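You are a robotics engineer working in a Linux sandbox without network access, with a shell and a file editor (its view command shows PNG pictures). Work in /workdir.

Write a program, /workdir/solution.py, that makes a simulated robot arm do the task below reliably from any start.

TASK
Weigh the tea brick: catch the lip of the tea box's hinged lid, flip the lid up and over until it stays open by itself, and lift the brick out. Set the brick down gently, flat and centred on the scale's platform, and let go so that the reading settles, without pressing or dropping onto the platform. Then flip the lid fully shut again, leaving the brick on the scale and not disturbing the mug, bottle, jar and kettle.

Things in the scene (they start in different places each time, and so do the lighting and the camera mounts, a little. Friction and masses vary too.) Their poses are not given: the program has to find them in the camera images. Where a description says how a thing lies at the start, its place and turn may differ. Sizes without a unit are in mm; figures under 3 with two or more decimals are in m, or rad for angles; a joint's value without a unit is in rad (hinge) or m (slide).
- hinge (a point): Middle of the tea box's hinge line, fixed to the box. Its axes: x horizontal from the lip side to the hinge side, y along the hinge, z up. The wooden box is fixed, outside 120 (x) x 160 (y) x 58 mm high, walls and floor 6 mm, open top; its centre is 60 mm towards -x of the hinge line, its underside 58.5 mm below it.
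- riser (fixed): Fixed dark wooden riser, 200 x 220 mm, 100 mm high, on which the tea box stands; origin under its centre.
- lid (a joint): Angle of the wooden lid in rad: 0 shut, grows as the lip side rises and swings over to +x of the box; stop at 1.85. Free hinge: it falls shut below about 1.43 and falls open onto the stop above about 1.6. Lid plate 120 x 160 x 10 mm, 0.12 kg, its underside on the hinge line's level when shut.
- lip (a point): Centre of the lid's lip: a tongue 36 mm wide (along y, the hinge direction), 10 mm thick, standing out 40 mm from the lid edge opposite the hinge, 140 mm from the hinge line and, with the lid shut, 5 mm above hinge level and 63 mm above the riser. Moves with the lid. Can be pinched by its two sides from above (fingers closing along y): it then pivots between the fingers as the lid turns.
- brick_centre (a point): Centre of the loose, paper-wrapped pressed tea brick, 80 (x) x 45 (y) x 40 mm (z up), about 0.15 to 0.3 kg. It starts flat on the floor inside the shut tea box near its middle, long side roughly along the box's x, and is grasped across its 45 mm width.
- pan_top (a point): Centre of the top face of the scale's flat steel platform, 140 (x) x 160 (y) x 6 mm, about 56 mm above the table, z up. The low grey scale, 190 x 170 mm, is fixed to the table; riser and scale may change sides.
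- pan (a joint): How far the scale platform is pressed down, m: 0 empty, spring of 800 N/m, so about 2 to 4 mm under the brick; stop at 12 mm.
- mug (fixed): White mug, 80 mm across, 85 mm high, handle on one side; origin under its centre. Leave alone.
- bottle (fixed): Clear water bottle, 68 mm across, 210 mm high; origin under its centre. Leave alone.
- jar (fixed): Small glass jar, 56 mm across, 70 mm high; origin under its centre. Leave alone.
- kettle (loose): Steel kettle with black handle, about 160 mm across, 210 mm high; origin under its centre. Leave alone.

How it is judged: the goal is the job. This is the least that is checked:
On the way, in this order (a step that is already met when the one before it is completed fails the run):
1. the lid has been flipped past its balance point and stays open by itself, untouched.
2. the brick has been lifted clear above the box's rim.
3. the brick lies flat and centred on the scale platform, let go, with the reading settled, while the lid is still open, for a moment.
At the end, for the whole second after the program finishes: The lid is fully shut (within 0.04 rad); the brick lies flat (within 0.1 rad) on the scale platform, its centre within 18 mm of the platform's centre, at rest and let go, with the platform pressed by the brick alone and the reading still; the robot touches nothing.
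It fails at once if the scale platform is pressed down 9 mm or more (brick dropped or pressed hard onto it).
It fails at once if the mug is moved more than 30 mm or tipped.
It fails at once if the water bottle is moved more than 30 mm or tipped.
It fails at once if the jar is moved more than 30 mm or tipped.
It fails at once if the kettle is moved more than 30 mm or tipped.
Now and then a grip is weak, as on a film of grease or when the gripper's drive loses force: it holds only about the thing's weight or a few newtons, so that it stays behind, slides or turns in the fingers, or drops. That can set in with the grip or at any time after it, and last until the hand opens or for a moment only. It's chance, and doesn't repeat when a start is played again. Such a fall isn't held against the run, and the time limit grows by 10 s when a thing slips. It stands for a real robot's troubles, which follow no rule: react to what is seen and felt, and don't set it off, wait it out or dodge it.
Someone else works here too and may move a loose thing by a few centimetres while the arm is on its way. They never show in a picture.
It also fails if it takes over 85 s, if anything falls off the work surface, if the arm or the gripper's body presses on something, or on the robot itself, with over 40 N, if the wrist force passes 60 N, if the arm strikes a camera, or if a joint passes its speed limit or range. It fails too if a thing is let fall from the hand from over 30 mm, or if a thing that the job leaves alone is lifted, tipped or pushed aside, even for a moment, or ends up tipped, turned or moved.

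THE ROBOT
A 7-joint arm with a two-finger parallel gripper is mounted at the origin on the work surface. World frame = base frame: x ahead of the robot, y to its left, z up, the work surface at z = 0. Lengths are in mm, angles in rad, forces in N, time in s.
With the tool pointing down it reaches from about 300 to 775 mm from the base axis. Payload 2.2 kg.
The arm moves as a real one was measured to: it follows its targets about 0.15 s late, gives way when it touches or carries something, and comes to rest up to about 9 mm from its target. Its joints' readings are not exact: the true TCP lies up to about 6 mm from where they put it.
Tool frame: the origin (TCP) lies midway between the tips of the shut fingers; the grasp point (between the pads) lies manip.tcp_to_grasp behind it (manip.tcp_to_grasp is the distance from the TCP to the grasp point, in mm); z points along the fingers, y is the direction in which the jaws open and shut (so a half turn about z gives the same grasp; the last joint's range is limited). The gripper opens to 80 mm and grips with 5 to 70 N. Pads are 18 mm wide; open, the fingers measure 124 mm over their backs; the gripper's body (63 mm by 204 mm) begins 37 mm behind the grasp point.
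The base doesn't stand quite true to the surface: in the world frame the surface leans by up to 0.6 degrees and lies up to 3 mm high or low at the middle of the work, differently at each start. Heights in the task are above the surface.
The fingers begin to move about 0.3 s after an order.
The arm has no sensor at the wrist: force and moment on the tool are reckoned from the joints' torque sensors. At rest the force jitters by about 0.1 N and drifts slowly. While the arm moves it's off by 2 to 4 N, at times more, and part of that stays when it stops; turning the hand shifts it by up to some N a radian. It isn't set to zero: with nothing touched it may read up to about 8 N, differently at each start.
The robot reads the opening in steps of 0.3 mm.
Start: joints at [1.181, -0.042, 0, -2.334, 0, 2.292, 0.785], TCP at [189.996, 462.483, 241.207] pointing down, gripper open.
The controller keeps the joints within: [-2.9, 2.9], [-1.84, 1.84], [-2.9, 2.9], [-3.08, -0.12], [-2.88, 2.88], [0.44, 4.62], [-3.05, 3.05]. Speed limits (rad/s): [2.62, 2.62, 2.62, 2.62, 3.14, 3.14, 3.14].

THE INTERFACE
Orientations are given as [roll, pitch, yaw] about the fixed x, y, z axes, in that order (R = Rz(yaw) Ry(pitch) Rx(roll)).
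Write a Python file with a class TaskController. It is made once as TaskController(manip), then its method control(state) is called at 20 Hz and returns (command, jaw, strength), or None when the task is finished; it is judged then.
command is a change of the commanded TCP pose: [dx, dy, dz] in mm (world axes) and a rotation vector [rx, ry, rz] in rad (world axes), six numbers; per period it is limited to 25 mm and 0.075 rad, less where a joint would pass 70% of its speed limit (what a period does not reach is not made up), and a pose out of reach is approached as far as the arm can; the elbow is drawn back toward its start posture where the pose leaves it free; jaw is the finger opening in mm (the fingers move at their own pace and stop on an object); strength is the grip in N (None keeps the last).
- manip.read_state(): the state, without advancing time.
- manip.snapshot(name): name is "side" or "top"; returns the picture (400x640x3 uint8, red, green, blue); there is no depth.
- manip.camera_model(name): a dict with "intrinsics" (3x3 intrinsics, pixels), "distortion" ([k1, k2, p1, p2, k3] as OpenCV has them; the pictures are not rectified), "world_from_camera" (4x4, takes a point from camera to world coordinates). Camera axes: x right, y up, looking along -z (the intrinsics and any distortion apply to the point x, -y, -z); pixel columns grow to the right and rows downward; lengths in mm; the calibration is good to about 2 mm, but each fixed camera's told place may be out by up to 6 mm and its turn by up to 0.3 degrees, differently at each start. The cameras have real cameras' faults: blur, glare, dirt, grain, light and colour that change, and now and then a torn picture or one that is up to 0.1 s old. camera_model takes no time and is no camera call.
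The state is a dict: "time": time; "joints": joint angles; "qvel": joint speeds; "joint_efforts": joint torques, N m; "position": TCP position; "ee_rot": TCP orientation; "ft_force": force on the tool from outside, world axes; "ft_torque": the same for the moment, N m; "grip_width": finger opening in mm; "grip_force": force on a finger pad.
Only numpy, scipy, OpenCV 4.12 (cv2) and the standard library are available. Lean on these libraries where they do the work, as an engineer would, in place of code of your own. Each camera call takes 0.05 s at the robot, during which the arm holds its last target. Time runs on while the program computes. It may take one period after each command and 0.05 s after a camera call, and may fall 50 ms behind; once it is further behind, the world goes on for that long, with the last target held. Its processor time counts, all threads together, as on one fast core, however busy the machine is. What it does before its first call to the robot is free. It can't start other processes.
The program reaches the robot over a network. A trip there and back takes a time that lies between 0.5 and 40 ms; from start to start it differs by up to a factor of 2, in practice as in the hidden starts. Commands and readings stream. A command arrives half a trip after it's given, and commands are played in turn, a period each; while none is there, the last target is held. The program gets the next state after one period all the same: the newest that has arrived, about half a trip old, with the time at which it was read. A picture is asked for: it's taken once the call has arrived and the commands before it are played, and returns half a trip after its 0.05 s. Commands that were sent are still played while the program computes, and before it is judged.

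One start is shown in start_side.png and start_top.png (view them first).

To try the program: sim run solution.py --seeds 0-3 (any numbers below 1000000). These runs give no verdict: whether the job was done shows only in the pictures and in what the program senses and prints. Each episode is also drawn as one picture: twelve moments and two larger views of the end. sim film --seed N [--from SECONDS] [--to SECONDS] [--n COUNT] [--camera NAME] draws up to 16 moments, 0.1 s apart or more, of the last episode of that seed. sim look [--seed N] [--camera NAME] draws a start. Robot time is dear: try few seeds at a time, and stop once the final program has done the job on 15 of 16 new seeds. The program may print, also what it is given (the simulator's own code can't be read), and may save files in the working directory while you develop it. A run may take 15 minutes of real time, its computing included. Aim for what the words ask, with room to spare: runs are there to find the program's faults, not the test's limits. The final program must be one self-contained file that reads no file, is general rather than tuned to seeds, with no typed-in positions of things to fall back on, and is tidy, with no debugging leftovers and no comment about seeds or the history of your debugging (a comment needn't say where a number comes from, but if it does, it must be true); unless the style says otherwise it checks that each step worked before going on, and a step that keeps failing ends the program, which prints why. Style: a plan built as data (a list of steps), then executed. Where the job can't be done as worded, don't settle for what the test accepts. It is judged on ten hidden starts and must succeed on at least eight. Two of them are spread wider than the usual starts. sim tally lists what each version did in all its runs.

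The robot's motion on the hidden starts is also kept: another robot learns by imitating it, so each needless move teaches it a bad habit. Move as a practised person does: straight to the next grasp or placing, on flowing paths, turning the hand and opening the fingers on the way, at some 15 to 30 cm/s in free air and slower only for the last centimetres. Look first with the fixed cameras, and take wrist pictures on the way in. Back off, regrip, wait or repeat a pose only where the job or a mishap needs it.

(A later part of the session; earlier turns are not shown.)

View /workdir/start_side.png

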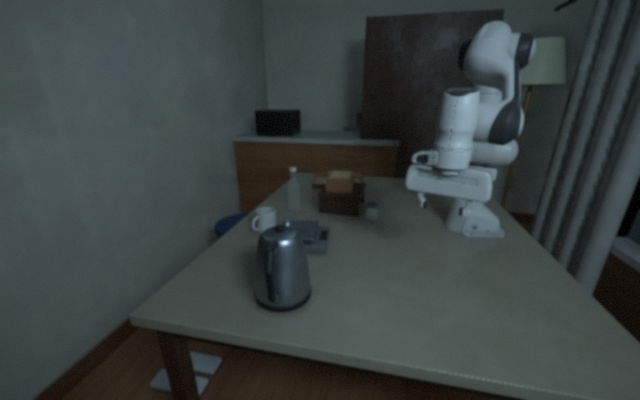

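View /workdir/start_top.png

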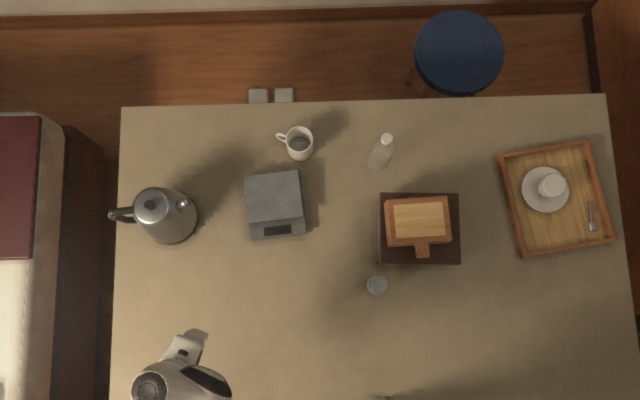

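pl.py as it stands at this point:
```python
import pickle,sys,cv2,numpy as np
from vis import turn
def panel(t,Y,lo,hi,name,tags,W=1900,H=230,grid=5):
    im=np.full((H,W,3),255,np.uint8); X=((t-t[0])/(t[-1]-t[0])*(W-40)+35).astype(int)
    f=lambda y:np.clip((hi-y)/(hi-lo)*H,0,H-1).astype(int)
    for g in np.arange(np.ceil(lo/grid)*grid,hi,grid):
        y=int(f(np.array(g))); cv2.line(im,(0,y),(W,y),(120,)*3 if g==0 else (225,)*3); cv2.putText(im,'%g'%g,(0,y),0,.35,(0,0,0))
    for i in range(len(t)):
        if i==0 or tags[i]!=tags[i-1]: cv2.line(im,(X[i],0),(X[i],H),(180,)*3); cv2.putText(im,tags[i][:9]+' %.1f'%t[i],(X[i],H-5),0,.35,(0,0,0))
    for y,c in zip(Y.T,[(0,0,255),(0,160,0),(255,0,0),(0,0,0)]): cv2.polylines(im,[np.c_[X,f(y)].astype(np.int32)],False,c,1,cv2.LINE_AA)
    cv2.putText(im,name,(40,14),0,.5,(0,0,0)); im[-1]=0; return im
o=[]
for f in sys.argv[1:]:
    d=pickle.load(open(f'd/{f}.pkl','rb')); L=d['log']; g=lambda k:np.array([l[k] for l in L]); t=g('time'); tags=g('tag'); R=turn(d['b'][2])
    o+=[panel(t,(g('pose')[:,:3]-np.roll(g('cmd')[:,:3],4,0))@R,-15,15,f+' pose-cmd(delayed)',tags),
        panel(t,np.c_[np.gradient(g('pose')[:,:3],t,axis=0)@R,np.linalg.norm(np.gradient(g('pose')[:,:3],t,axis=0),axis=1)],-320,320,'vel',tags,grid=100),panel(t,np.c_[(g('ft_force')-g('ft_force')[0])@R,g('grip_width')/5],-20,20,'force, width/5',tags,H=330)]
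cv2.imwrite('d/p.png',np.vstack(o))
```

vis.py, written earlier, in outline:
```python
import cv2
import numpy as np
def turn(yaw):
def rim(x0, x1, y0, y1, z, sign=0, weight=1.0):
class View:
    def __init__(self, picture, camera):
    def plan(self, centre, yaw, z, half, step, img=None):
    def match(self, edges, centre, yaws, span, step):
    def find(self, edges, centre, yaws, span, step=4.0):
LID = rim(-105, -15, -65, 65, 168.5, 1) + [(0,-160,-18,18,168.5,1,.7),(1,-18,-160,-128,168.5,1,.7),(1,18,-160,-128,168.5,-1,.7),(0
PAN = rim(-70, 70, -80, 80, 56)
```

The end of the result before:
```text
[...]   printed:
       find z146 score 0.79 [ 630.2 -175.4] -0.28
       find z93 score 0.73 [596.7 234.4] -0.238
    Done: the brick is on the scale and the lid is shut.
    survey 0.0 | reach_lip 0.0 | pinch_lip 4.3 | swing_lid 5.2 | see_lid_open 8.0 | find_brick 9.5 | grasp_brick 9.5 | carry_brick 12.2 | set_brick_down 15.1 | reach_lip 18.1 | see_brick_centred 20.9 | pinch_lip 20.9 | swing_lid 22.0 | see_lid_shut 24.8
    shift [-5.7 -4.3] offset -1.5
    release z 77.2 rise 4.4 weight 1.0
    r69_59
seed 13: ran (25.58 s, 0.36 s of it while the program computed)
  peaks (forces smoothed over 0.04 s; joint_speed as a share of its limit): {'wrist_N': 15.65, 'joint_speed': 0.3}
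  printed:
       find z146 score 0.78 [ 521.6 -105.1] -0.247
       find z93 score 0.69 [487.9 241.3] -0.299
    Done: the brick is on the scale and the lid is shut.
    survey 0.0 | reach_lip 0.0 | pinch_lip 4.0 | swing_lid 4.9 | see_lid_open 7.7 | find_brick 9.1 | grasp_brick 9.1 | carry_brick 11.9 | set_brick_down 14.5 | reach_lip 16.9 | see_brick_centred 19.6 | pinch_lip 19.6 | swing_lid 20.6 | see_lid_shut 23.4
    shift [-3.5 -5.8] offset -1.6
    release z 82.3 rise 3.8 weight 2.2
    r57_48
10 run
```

```bash
cd /workdir; python3 pl.py r56_49 r50_56; ls pics; sim film --seed 11 --from 5.5 --to 9 --n 16 --camera side; cat > t5.py <<'E'
import pickle,numpy as np,sys
from vis import turn
np.set_printoptions(linewidth=220,suppress=True,precision=1)
d=pickle.load(open(f'd/{sys.argv[1]}.pkl','rb')); R=turn(d['b'][2]); o=np.r_[d['b'][1],0]
for l in d['log']:
    if float(sys.argv[2])<l['time']<float(sys.argv[3]): print('%.2f'%l['time'],l['tag'][:10],(l['pose'][:3]-o)@R,(l['cmd'][:3]-o)@R,l['ft_force']@R,round(l['grip_width'],1),round(l['grip_force'],1),l['jaw'])
E
python3 t5.py r56_49 5.8 8.4; python3 t5.py r50_56 15.3 17.6; python3 t5.py r61_52 10.6 11.9
```

View /workdir/d/p.png

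```text
film_19_0.png
film_19_1.png
film_19_2.png
film_27_0.png
film_27_1.png
film_27_2.png
film_27_3.png
film_37_10.png
film_37_11.png
film_37_12.png
film_37_13.png
film_37_4.png
film_37_5.png
film_37_6.png
film_37_7.png
film_37_8.png
film_37_9.png
picture: /workdir/pics/part_0_11.png
5.84 swing_lid [ 36.8  -1.6 310.8] [ 45.6  -0.1 296.2] [-2.1  2.1  8.8] 35.8 15.0 0.0
5.89 swing_lid [ 38.9  -1.6 310.3] [ 47.7  -0.1 295.5] [-2.2  1.5  9.8] 35.8 15.0 0.0
5.94 swing_lid [ 41.   -1.6 309.9] [ 49.8  -0.1 294.8] [-1.1  2.4 10.1] 35.8 15.0 0.0
5.99 swing_lid [ 43.1  -1.6 309.4] [ 51.9  -0.1 294. ] [-1.8  3.4 10. ] 35.8 15.0 0.0
6.04 swing_lid [ 45.4  -1.6 308.8] [ 54.   -0.1 293.2] [-1.9  3.2  8.8] 35.8 15.0 0.0
6.09 swing_lid [ 47.7  -1.6 308.2] [ 56.1  -0.1 292.3] [-2.5  3.3  9.4] 35.8 15.0 0.0
6.14 swing_lid [ 50.   -1.6 307.6] [ 58.2  -0.1 291.4] [-2.1  3.7  9.7] 35.8 15.1 0.0
6.19 swing_lid [ 52.3  -1.6 306.8] [ 60.2  -0.1 290.5] [-1.6  4.2 10.1] 35.8 15.1 0.0
6.24 swing_lid [ 54.7  -1.6 306.1] [ 62.3  -0.1 289.5] [-0.8  3.2  9.4] 36.0 15.1 0.0
6.29 swing_lid [ 57.   -1.6 305.3] [ 64.3  -0.1 288.6] [-9.5  2.2 18.8] 36.0 15.1 0.0
6.34 swing_lid [ 56.8  -1.6 305.4] [ 65.4  -0.1 288. ] [-4.   1.3  8.2] 35.8 15.0 0.0
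6.39 swing_lid [ 57.   -1.6 305.3] [ 66.2  -0.1 287.6] [-8.4  0.7 12.5] 35.8 15.0 0.0
6.44 swing_lid [ 57.1  -1.6 305.3] [ 57.1  -1.6 305.3] [-9.7  1.  15. ] 35.8 15.0 80.0
6.49 swing_lid [ 57.2  -1.6 305.2] [ 57.1  -1.6 305.3] [-10.5   1.   14.3] 35.8 15.0 80.0
6.54 swing_lid [ 57.2  -1.6 305.3] [ 57.1  -1.6 305.3] [-10.5   1.3  13.1] 35.8 15.0 80.0
6.59 swing_lid [ 57.1  -1.6 305.5] [ 57.1  -1.6 305.3] [-7.2  2.   7.3] 35.8 15.0 80.0
6.64 swing_lid [ 57.   -1.6 305.6] [ 57.1  -1.6 305.3] [-6.5  2.5  5.2] 35.8 15.0 80.0
6.69 swing_lid [ 57.   -1.6 305.7] [ 57.1  -1.6 305.3] [-5.7  2.3  3.2] 35.8 15.0 80.0
6.74 swing_lid [ 57.   -1.6 305.7] [ 57.1  -1.6 305.3] [-5.3  2.5  2. ] 35.8 15.0 80.0
6.79 swing_lid [ 56.9  -1.6 305.6] [ 57.1  -1.6 305.3] [-4.1  2.3 -1.6] 37.4 0.0 80.0
6.84 swing_lid [ 56.7  -1.9 305. ] [ 57.1  -1.6 305.3] [-3.2  3.3 -2.9] 41.5 0.0 80.0
6.89 see_lid_op [ 56.7  -2.1 304.6] [ 56.   -1.6 305.3] [-3.   3.  -2.4] 46.1 0.0 80.0
6.94 see_lid_op [ 56.7  -2.2 304.4] [ 54.3  -1.6 305.4] [-2.9  3.4 -2.3] 50.7 0.0 80.0
6.99 see_lid_op [ 56.6  -2.1 304.3] [ 50.9  -1.5 305.6] [-3.   3.3 -1.9] 55.8 0.0 80.0
7.04 see_lid_op [ 56.5  -2.  304.3] [ 46.1  -1.5 305.8] [-3.3  3.7 -1.6] 60.7 0.0 80.0
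7.09 see_lid_op [ 56.2  -1.6 304.2] [ 39.9  -1.4 306.1] [-2.9  2.9 -1.4] 65.9 0.0 80.0
7.14 see_lid_op [ 55.5  -0.8 304.1] [ 32.4  -1.3 306.5] [-3.2  2.  -1.2] 70.7 0.0 80.0
7.19 see_lid_op [ 54.5   0.3 303.7] [ 24.7  -0.1 306.6] [-4.1  1.9 -0.9] 75.6 0.0 80.0
7.24 see_lid_op [ 52.3   1.7 302.8] [ 52.5   1.6 301.9] [-1.9  2.5 -1.9] 78.6 0.0 80.0
7.29 see_lid_op [ 48.5   2.9 301.9] [ 52.9   1.6 300.1] [-1.4  1.4 -1. ] 79.4 0.0 80.0
7.34 see_lid_op [ 43.5   3.8 301.3] [ 53.6   1.5 296.8] [-3.3  1.9 -3. ] 79.9 0.0 80.0
7.39 see_lid_op [ 41.1   4.6 302. ] [ 54.3   1.5 293.5] [-5.2  2.8 -0.8] 79.9 0.0 80.0
7.44 see_lid_op [ 41.7   4.2 302.7] [ 54.6   1.5 291.9] [-3.5  1.3 -0.4] 79.9 0.0 80.0
7.49 see_lid_op [ 42.5   2.7 302.3] [ 54.8   1.5 291.1] [-3.2  1.4 -0.4] 79.9 0.0 80.0
7.54 reach_lip [ 43.5   0.9 300.9] [ 53.7   1.4 290.7] [-3.1  1.6 -0. ] 79.9 0.0 80.0
7.59 reach_lip [ 44.2  -0.6 298.6] [ 52.1   1.4 290.3] [-2.5  1.  -1.7] 79.9 0.0 80.0
7.64 reach_lip [ 44.5  -1.5 296. ] [ 48.8   1.4 289.3] [-3.   1.8 -0.8] 79.9 0.0 80.0
7.69 reach_lip [ 44.6  -1.9 293.7] [ 44.2   1.3 287.8] [-3.   2.2 -2.1] 79.9 0.0 80.0
7.74 reach_lip [ 44.4  -1.8 292. ] [ 38.3   1.3 286. ] [-3.1  1.6 -1.6] 79.9 0.0 80.0
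7.79 reach_lip [ 44.   -1.2 291.1] [ 31.1   1.2 283.8] [-2.1  0.5 -2.3] 79.9 0.0 80.0
7.84 reach_lip [ 43.1  -0.4 290.3] [ 22.6   1.1 281.2] [-2.   1.8 -1.8] 79.9 0.0 80.0
7.89 reach_lip [ 41.6   0.9 288.8] [ 12.7   0.9 278.2] [-3.4  2.2 -0.3] 79.9 0.0 80.0
7.94 reach_lip [ 39.    2.4 286. ] [  1.5   0.8 274.7] [-3.1  1.8 -0.4] 79.9 0.0 80.0
7.99 reach_lip [ 35.5   4.  282.6] [ 35.7   3.7 283.4] [ 3.1 -8.2 21.2] 79.9 13.6 80.0
8.04 reach_lip [ 33.6   3.8 283.4] [ 36.2   2.9 285.1] [1.9 0.3 9.2] 79.9 5.1 80.0
8.09 reach_lip [ 28.6   3.8 284.5] [ 37.    1.6 288.1] [ 1.1 -0.5  8.5] 79.9 5.0 80.0
8.14 reach_lip [ 23.9   3.5 286.2] [ 37.8   0.2 291. ] [-3.8  0.9 -1.1] 79.9 0.3 80.0
8.19 reach_lip [ 21.6   3.5 286.7] [ 38.2  -0.4 292.5] [-3.2  2.3 -0.5] 79.9 0.3 80.0
8.24 reach_lip [ 21.4   3.4 286.6] [ 38.4  -0.8 293.2] [-2.2  2.4 -0.2] 79.9 0.9 80.0
8.29 reach_lip [ 21.7   3.2 286.8] [ 37.3  -0.8 292.9] [-1.9  1.6 -0.7] 79.9 0.3 80.0
8.34 reach_lip [ 22.    2.7 286.9] [ 35.7  -0.8 292.4] [-2.8  1.6 -1.7] 79.9 0.0 80.0
8.39 reach_lip [ 22.6   1.9 286.9] [ 32.5  -0.8 291.3] [-3.9  1.3 -1.7] 79.9 0.0 80.0
15.32 carry_bric [-49.3 545.8 132.5] [-41.6 553.5 112.7] [ 1.7 -3.4 -1.4] 44.4 45.0 0.0
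15.37 carry_bric [-48.  546.5 124.3] [-41.6 553.5 109.7] [ 1.8 -4.6 -2.8] 44.4 45.0 0.0
15.42 carry_bric [-46.6 547.  117.8] [-41.6 553.5 107. ] [ 0.4 -2.8 -3.5] 44.4 45.0 0.0
15.47 carry_bric [-45.2 547.4 113.2] [-41.6 553.5 105.8] [ 0.6 -3.5 -2.3] 44.4 45.0 0.0
15.52 carry_bric [-43.9 548.  110.2] [-41.6 553.5 105. ] [ 0.6 -3.7 -1.9] 44.4 45.0 0.0
15.57 set_brick_ [-42.7 548.7 108.4] [-41.6 553.5 104.5] [ 0.7 -3.7 -0.9] 44.4 45.0 0.0
15.62 set_brick_ [-41.8 549.5 107.5] [-41.6 553.5 104. ] [ 0.7 -4.4 -2.3] 44.4 45.0 0.0
15.67 set_brick_ [-41.1 550.4 107.1] [-41.6 553.5 103.5] [ 1.5 -5.  -1.4] 44.4 45.0 0.0
15.72 set_brick_ [-40.5 551.3 107.1] [-41.6 553.5 102.7] [ 1.1 -4.3 -1.4] 44.4 45.0 0.0
15.77 set_brick_ [-40.1 552.2 107.3] [-41.6 553.5 101.7] [ 1.  -3.4 -1.5] 44.4 45.0 0.0
15.82 set_brick_ [-39.9 552.8 107.4] [-41.6 553.5 100.7] [ 0.7 -2.6 -1.6] 44.4 45.0 0.0
15.87 set_brick_ [-39.9 553.2 107.2] [-41.6 553.5  99.7] [ 0.5 -2.5 -1.1] 44.4 45.0 0.0
15.92 set_brick_ [-40.  553.3 106.5] [-41.6 553.5  98.7] [ 1.2 -2.3 -1.2] 44.4 45.0 0.0
15.97 set_brick_ [-40.3 553.2 105.5] [-41.6 553.5  97.7] [ 2.  -3.7 -1.2] 44.4 45.0 0.0
16.02 set_brick_ [-40.5 553.1 104.1] [-41.6 553.5  96.7] [ 1.4 -3.8 -1.2] 44.4 45.0 0.0
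16.07 set_brick_ [-40.6 553.  102.5] [-41.6 553.5  95.7] [ 1.1 -4.7 -1.3] 44.4 45.0 0.0
16.12 set_brick_ [-40.7 552.9 100.8] [-41.6 553.5  94.7] [ 0.5 -2.7 -1.3] 44.4 45.0 0.0
16.17 set_brick_ [-40.7 552.8  99.2] [-41.6 553.5  93.7] [ 0.6 -2.5 -1.1] 44.4 45.0 0.0
16.22 set_brick_ [-40.8 552.8  97.6] [-41.6 553.5  92.7] [ 1.4 -3.1 -2.3] 44.4 45.0 0.0
16.27 set_brick_ [-40.9 552.9  96.2] [-41.6 553.5  91.7] [ 1.4 -2.8 -1.8] 44.4 45.0 0.0
16.32 set_brick_ [-40.9 552.9  95.2] [-41.6 553.5  90.8] [ 1.8 -3.8 -0.9] 44.4 45.0 0.0
16.37 set_brick_ [-40.9 552.9  94.5] [-41.6 553.5  90. ] [ 1.8 -4.7  0.3] 44.4 45.0 0.0
16.42 set_brick_ [-40.9 552.9  94.1] [-41.6 553.5  89.4] [ 1.9 -4.7  0.3] 44.4 45.0 0.0
16.47 set_brick_ [-40.9 552.9  93.9] [-41.6 553.5  88.7] [ 2.1 -4.4  0.7] 44.4 45.0 0.0
16.52 set_brick_ [-40.9 552.9  93.7] [-41.6 553.5  88.1] [ 1.8 -4.3  0.7] 44.4 45.0 0.0
16.57 set_brick_ [-40.9 552.9  93.4] [-41.6 553.5  87.4] [ 1.6 -4.2  1. ] 44.4 45.0 0.0
16.62 set_brick_ [-40.9 552.9  93. ] [-41.6 553.5  86.8] [ 1.5 -5.1  1.1] 44.4 45.0 0.0
16.67 set_brick_ [-40.9 552.9  92.6] [-40.9 552.9  92.6] [ 2.1 -4.8  1.4] 44.4 45.0 0.0
16.72 set_brick_ [-40.9 552.9  92. ] [-40.9 552.9  92.6] [ 2.  -4.8  1.5] 44.4 45.0 0.0
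16.77 set_brick_ [-40.9 552.9  91.5] [-40.9 552.9  92.6] [ 2.1 -5.   1.3] 44.4 45.0 0.0
16.82 set_brick_ [-40.7 553.   91.6] [-40.9 552.9  92.6] [ 1.4 -5.2  1.5] 44.4 45.0 0.0
16.87 set_brick_ [-40.3 553.7  92.1] [-40.9 552.9  92.6] [ 1.2 -4.3  1.2] 44.4 45.0 80.0
16.92 set_brick_ [-40.  554.3  92.6] [-40.9 552.9  92.6] [ 0.9 -4.6  0.9] 44.4 45.0 80.0
16.97 set_brick_ [-39.9 554.7  92.9] [-40.9 552.9  92.6] [ 1.  -5.4  1.2] 44.4 45.0 80.0
17.02 set_brick_ [-39.8 554.8  92.9] [-40.9 552.9  92.6] [ 1.1 -5.6  0.8] 44.4 45.0 80.0
17.07 set_brick_ [-39.8 554.8  92.9] [-40.9 552.9  92.6] [ 1.1 -5.   0.6] 44.4 45.0 80.0
17.12 set_brick_ [-39.8 554.7  92.8] [-40.9 552.9  92.6] [ 1.  -5.2  0.5] 44.4 45.0 80.0
17.17 set_brick_ [-39.8 554.7  92.8] [-40.9 552.9  92.6] [ 0.9 -5.4  0.7] 44.4 45.0 80.0
17.22 set_brick_ [-39.8 554.8  92.7] [-40.9 552.9  92.6] [ 1.7 -4.4 -0.3] 46.1 0.0 80.0
17.27 set_brick_ [-39.8 554.8  92.7] [-40.9 552.9  92.6] [ 1.8 -4.2 -0.2] 49.9 0.0 80.0
17.32 reach_lip [-39.9 554.8  92.6] [-40.9 552.9  92.6] [ 1.5 -4.6  0.1] 54.5 0.0 80.0
17.37 reach_lip [-40.  554.9  92.6] [-40.9 552.9  92.6] [ 1.2 -4.3 -0.1] 59.3 0.0 80.0
17.42 reach_lip [-40.  555.   92.5] [-40.9 552.9  93.7] [ 1.4 -4.5 -0.1] 64.2 0.0 80.0
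17.47 reach_lip [-40.  555.   92.5] [-40.9 552.9  95.4] [ 1.5 -4.3 -0.2] 69.4 0.0 80.0
17.52 reach_lip [-40.  555.1  92.5] [-40.9 552.9  98.8] [ 1.5 -4.4 -0.4] 74.3 0.0 80.0
17.57 reach_lip [-39.9 555.1  92.6] [-40.9 552.9 103.6] [ 1.4 -4.1 -0.1] 78.0 0.0 80.0
10.62 grasp_bric [-52.9   9.2 134.6] [-52.6   8.7 133. ] [-3.5  2.3 -0.8] 72.1 0.0 0.0
10.68 grasp_bric [-52.8   9.2 134.7] [-52.6   8.7 133. ] [-3.3  2.4 -0.4] 72.1 0.0 0.0
10.72 grasp_bric [-52.7   9.3 134.7] [-52.6   8.7 133. ] [-3.9  2.3 -0.9] 70.5 0.0 0.0
10.78 grasp_bric [-52.6   9.3 134.7] [-52.6   8.7 133. ] [-4.   2.2 -0.9] 66.4 0.0 0.0
10.82 grasp_bric [-52.6   9.3 134.7] [-52.6   8.7 133. ] [-4.   2.2 -0.8] 62.1 0.0 0.0
10.88 grasp_bric [-52.6   9.3 134.7] [-52.6   8.7 133. ] [-3.9  2.3 -0.7] 57.2 0.0 0.0
10.93 grasp_bric [-52.6   9.3 134.7] [-52.6   8.7 133. ] [-4.   2.5 -0.8] 52.0 0.0 0.0
10.97 grasp_bric [-52.6   9.4 134.8] [-52.6   8.7 133. ] [-3.5  3.3 -1. ] 47.2 0.3 0.0
11.03 grasp_bric [-52.6   9.4 134.8] [-52.6   8.7 133. ] [-3.9  2.  -0.3] 44.4 44.9 0.0
11.07 grasp_bric [-52.6   9.4 134.8] [-52.6   8.7 133. ] [-3.5  1.9 -0.9] 44.4 44.9 0.0
11.12 carry_bric [-52.6   9.4 134.8] [-52.6   9.4 135.9] [-3.6  1.8 -0.8] 44.4 44.9 0.0
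11.18 carry_bric [-52.6   9.4 134.8] [-52.6   9.4 137.6] [-3.6  2.  -0.7] 44.4 44.9 0.0
11.22 carry_bric [-52.6   9.4 134.8] [-52.6   9.4 141. ] [-4.2  2.4 -0.2] 44.7 21.1 0.0
11.28 carry_bric [-52.6   9.4 134.8] [-52.6   9.4 145.8] [-4.2  2.5 -0.3] 44.7 18.5 0.0
11.32 carry_bric [-52.6   9.4 134.8] [-52.6   9.4 152. ] [-4.2  2.3 -0.4] 44.7 18.2 0.0
11.38 carry_bric [-52.5   9.5 134.9] [-52.6   9.4 159.5] [-4.6  2.4 -1.8] 44.7 18.2 0.0
11.43 carry_bric [-52.1   9.7 135.5] [-52.6   9.4 168.4] [-4.2  2.  -2.7] 44.7 18.2 0.0
11.47 carry_bric [-51.   10.2 137.5] [-52.6   9.4 178.7] [-3.5  1.9 -3.9] 44.7 18.2 0.0
11.53 carry_bric [-49.3  11.  141.5] [-52.6   9.4 188.6] [-4.5  0.9 -5.2] 44.7 18.2 0.0
11.57 carry_bric [-47.4  11.9 147.8] [-52.6   8.6 197.1] [-3.   1.6 -5.2] 44.7 18.1 0.0
11.62 carry_bric [-46.   12.6 156.3] [-52.5   5.9 204.5] [-2.7  1.7 -4.5] 44.4 18.1 0.0
11.68 carry_bric [-45.   13.2 166.7] [-52.3   1.3 211.2] [-2.5  1.8 -1.9] 38.8 0.0 0.0
11.72 find_brick [-44.5  13.5 178.5] [-44.5  13.5 178.5] [-1.5  2.  -0.9] 28.7 0.0 80.0
11.78 find_brick [-44.8  13.  190.3] [-44.5  13.5 178.5] [-3.   3.2 -0.4] 18.7 0.0 80.0
11.82 find_brick [-45.7  11.3 200.6] [-44.5  13.5 178.5] [-3.6  1.5  2. ] 8.7 0.0 80.0
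11.88 find_brick [-46.    9.8 206.1] [-44.5  13.5 178.5] [-3.5  0.4  3.4] 3.0 0.0 80.0
```

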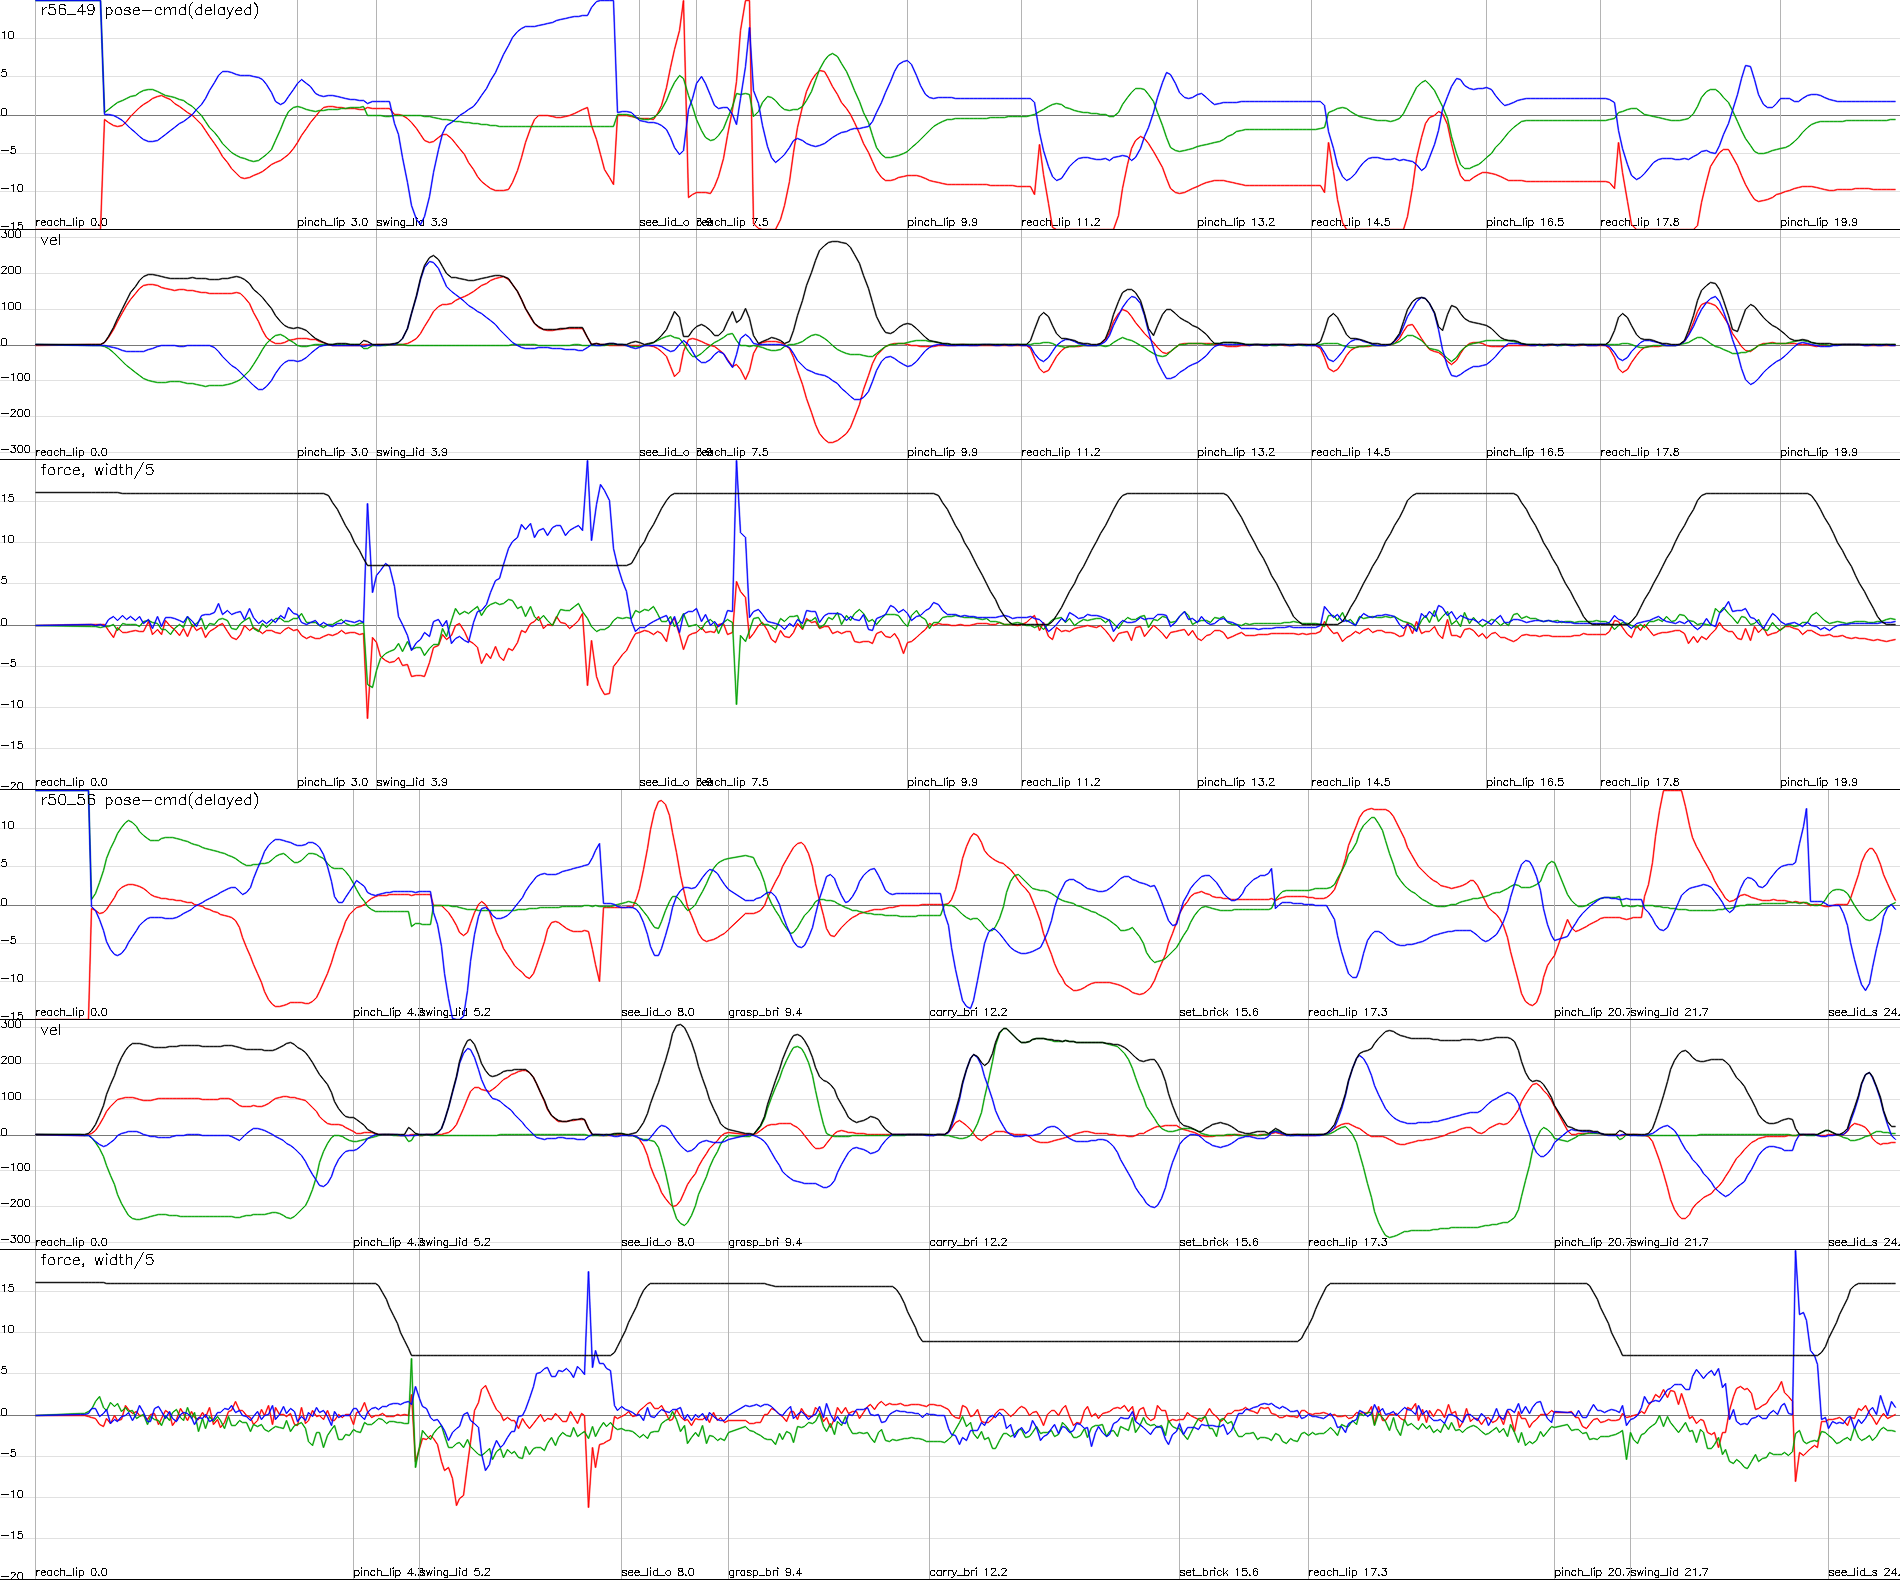

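```bash
cd /workdir; cat > t6.py <<'E'
import pickle,numpy as np,glob
from vis import turn
np.set_printoptions(linewidth=220,suppress=True,precision=1)
c,s=np.cos(1.85),np.sin(1.85); Q=np.array([[c,s],[-s,c]])
for f in sorted(glob.glob('d/r*.pkl')):
    d=pickle.load(open(f,'rb')); L=d['log']; R=turn(d['b'][2]); o=np.r_[d['b'][1],158.5]
    P=np.array([(l['pose'][:3]-o)@R for l in L])[:,[0,2]]; t=[l['tag'] for l in L]
    st=[i for i in range(1,len(L)) if t[i]=='swing_lid'!=t[i-1]]; en=[i for i in range(1,len(L)) if t[i]=='swing_lid' and L[i]['jaw']>0 and L[i-1]['jaw']==0]
    if len(en)<2: continue
    c1=np.linalg.solve(np.eye(2)-Q,P[en[0]]-Q@P[st[0]]); c2=np.linalg.solve(np.eye(2)-Q,P[st[1]]-Q@P[en[1]])
    i=[k for k in range(len(L)) if t[k]=='set_brick_down']; k=[k for k in i if L[k]['jaw']==0][-1]; F=np.array([l['ft_force'][2] for l in L])
    rise=F[k:k+5].mean()-np.median(F[i[0]:max(i[0]+3,k-12)]); g=[j for j in range(len(L)) if t[j]=='grasp_brick'][-1]
    print(f,c1,c2,'contact-grasp+50: %.1f'%(L[k+4]['pose'][2]+rise/.8-L[g]['pose'][2]+50), 'dy %.0f'%(d['s'][1][1]-d['b'][1][1]), 'min gripF',min(l['grip_force'] for l in L if l['tag']=='carry_brick'))
E
python3 t6.py
```

```text
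d/r48_57.pkl [1.1 1.2] [1.1 1.8] contact-grasp+50: 1.2 dy -471 min gripF 44.85685973544605
d/r50_56.pkl [3.  1.3] [3.4 1.2] contact-grasp+50: 11.4 dy 555 min gripF 16.292134523391724
d/r54_64.pkl [-4.   2.3] [-5.6  1.4] contact-grasp+50: -0.8 dy 287 min gripF 44.858107566833496
d/r57_48.pkl [-1.   1.6] [-2.9 -0.3] contact-grasp+50: 2.2 dy 372 min gripF 44.93377983570099
d/r58_59.pkl [-3.5  2.9] [-5.4  1.6] contact-grasp+50: -0.5 dy -409 min gripF 44.6927619818598
d/r61_52.pkl [3.8 1.9] [2.3 0.2] contact-grasp+50: 2.2 dy -421 min gripF 0.0
d/r62_57.pkl [ 1.5 -0.1] [4.3 3.4] contact-grasp+50: 2.2 dy 490 min gripF 44.864483692254
d/r65_50.pkl [ 6.7 -0.6] [9.4 1.5] contact-grasp+50: 3.4 dy 296 min gripF 44.929189682006836
d/r65_63.pkl [ 2.8 -0.3] [6.7 4.1] contact-grasp+50: 1.1 dy 391 min gripF 44.84382474922029
d/r66_51.pkl [-0.5  1.1] [0.3 1.2] contact-grasp+50: 0.5 dy -561 min gripF 44.72969423979521
d/r68_59.pkl [-4.5  1.5] [-3.9  2.2] contact-grasp+50: 1.0 dy -264 min gripF 44.75739768706262
d/r68_65.pkl [1.7 1.1] [3.7 2.3] contact-grasp+50: 0.4 dy -214 min gripF 44.87572618239177
d/r69_59.pkl [-0.8  2.8] [-0.3  3.1] contact-grasp+50: -2.0 dy 425 min gripF 44.85666937868018
```

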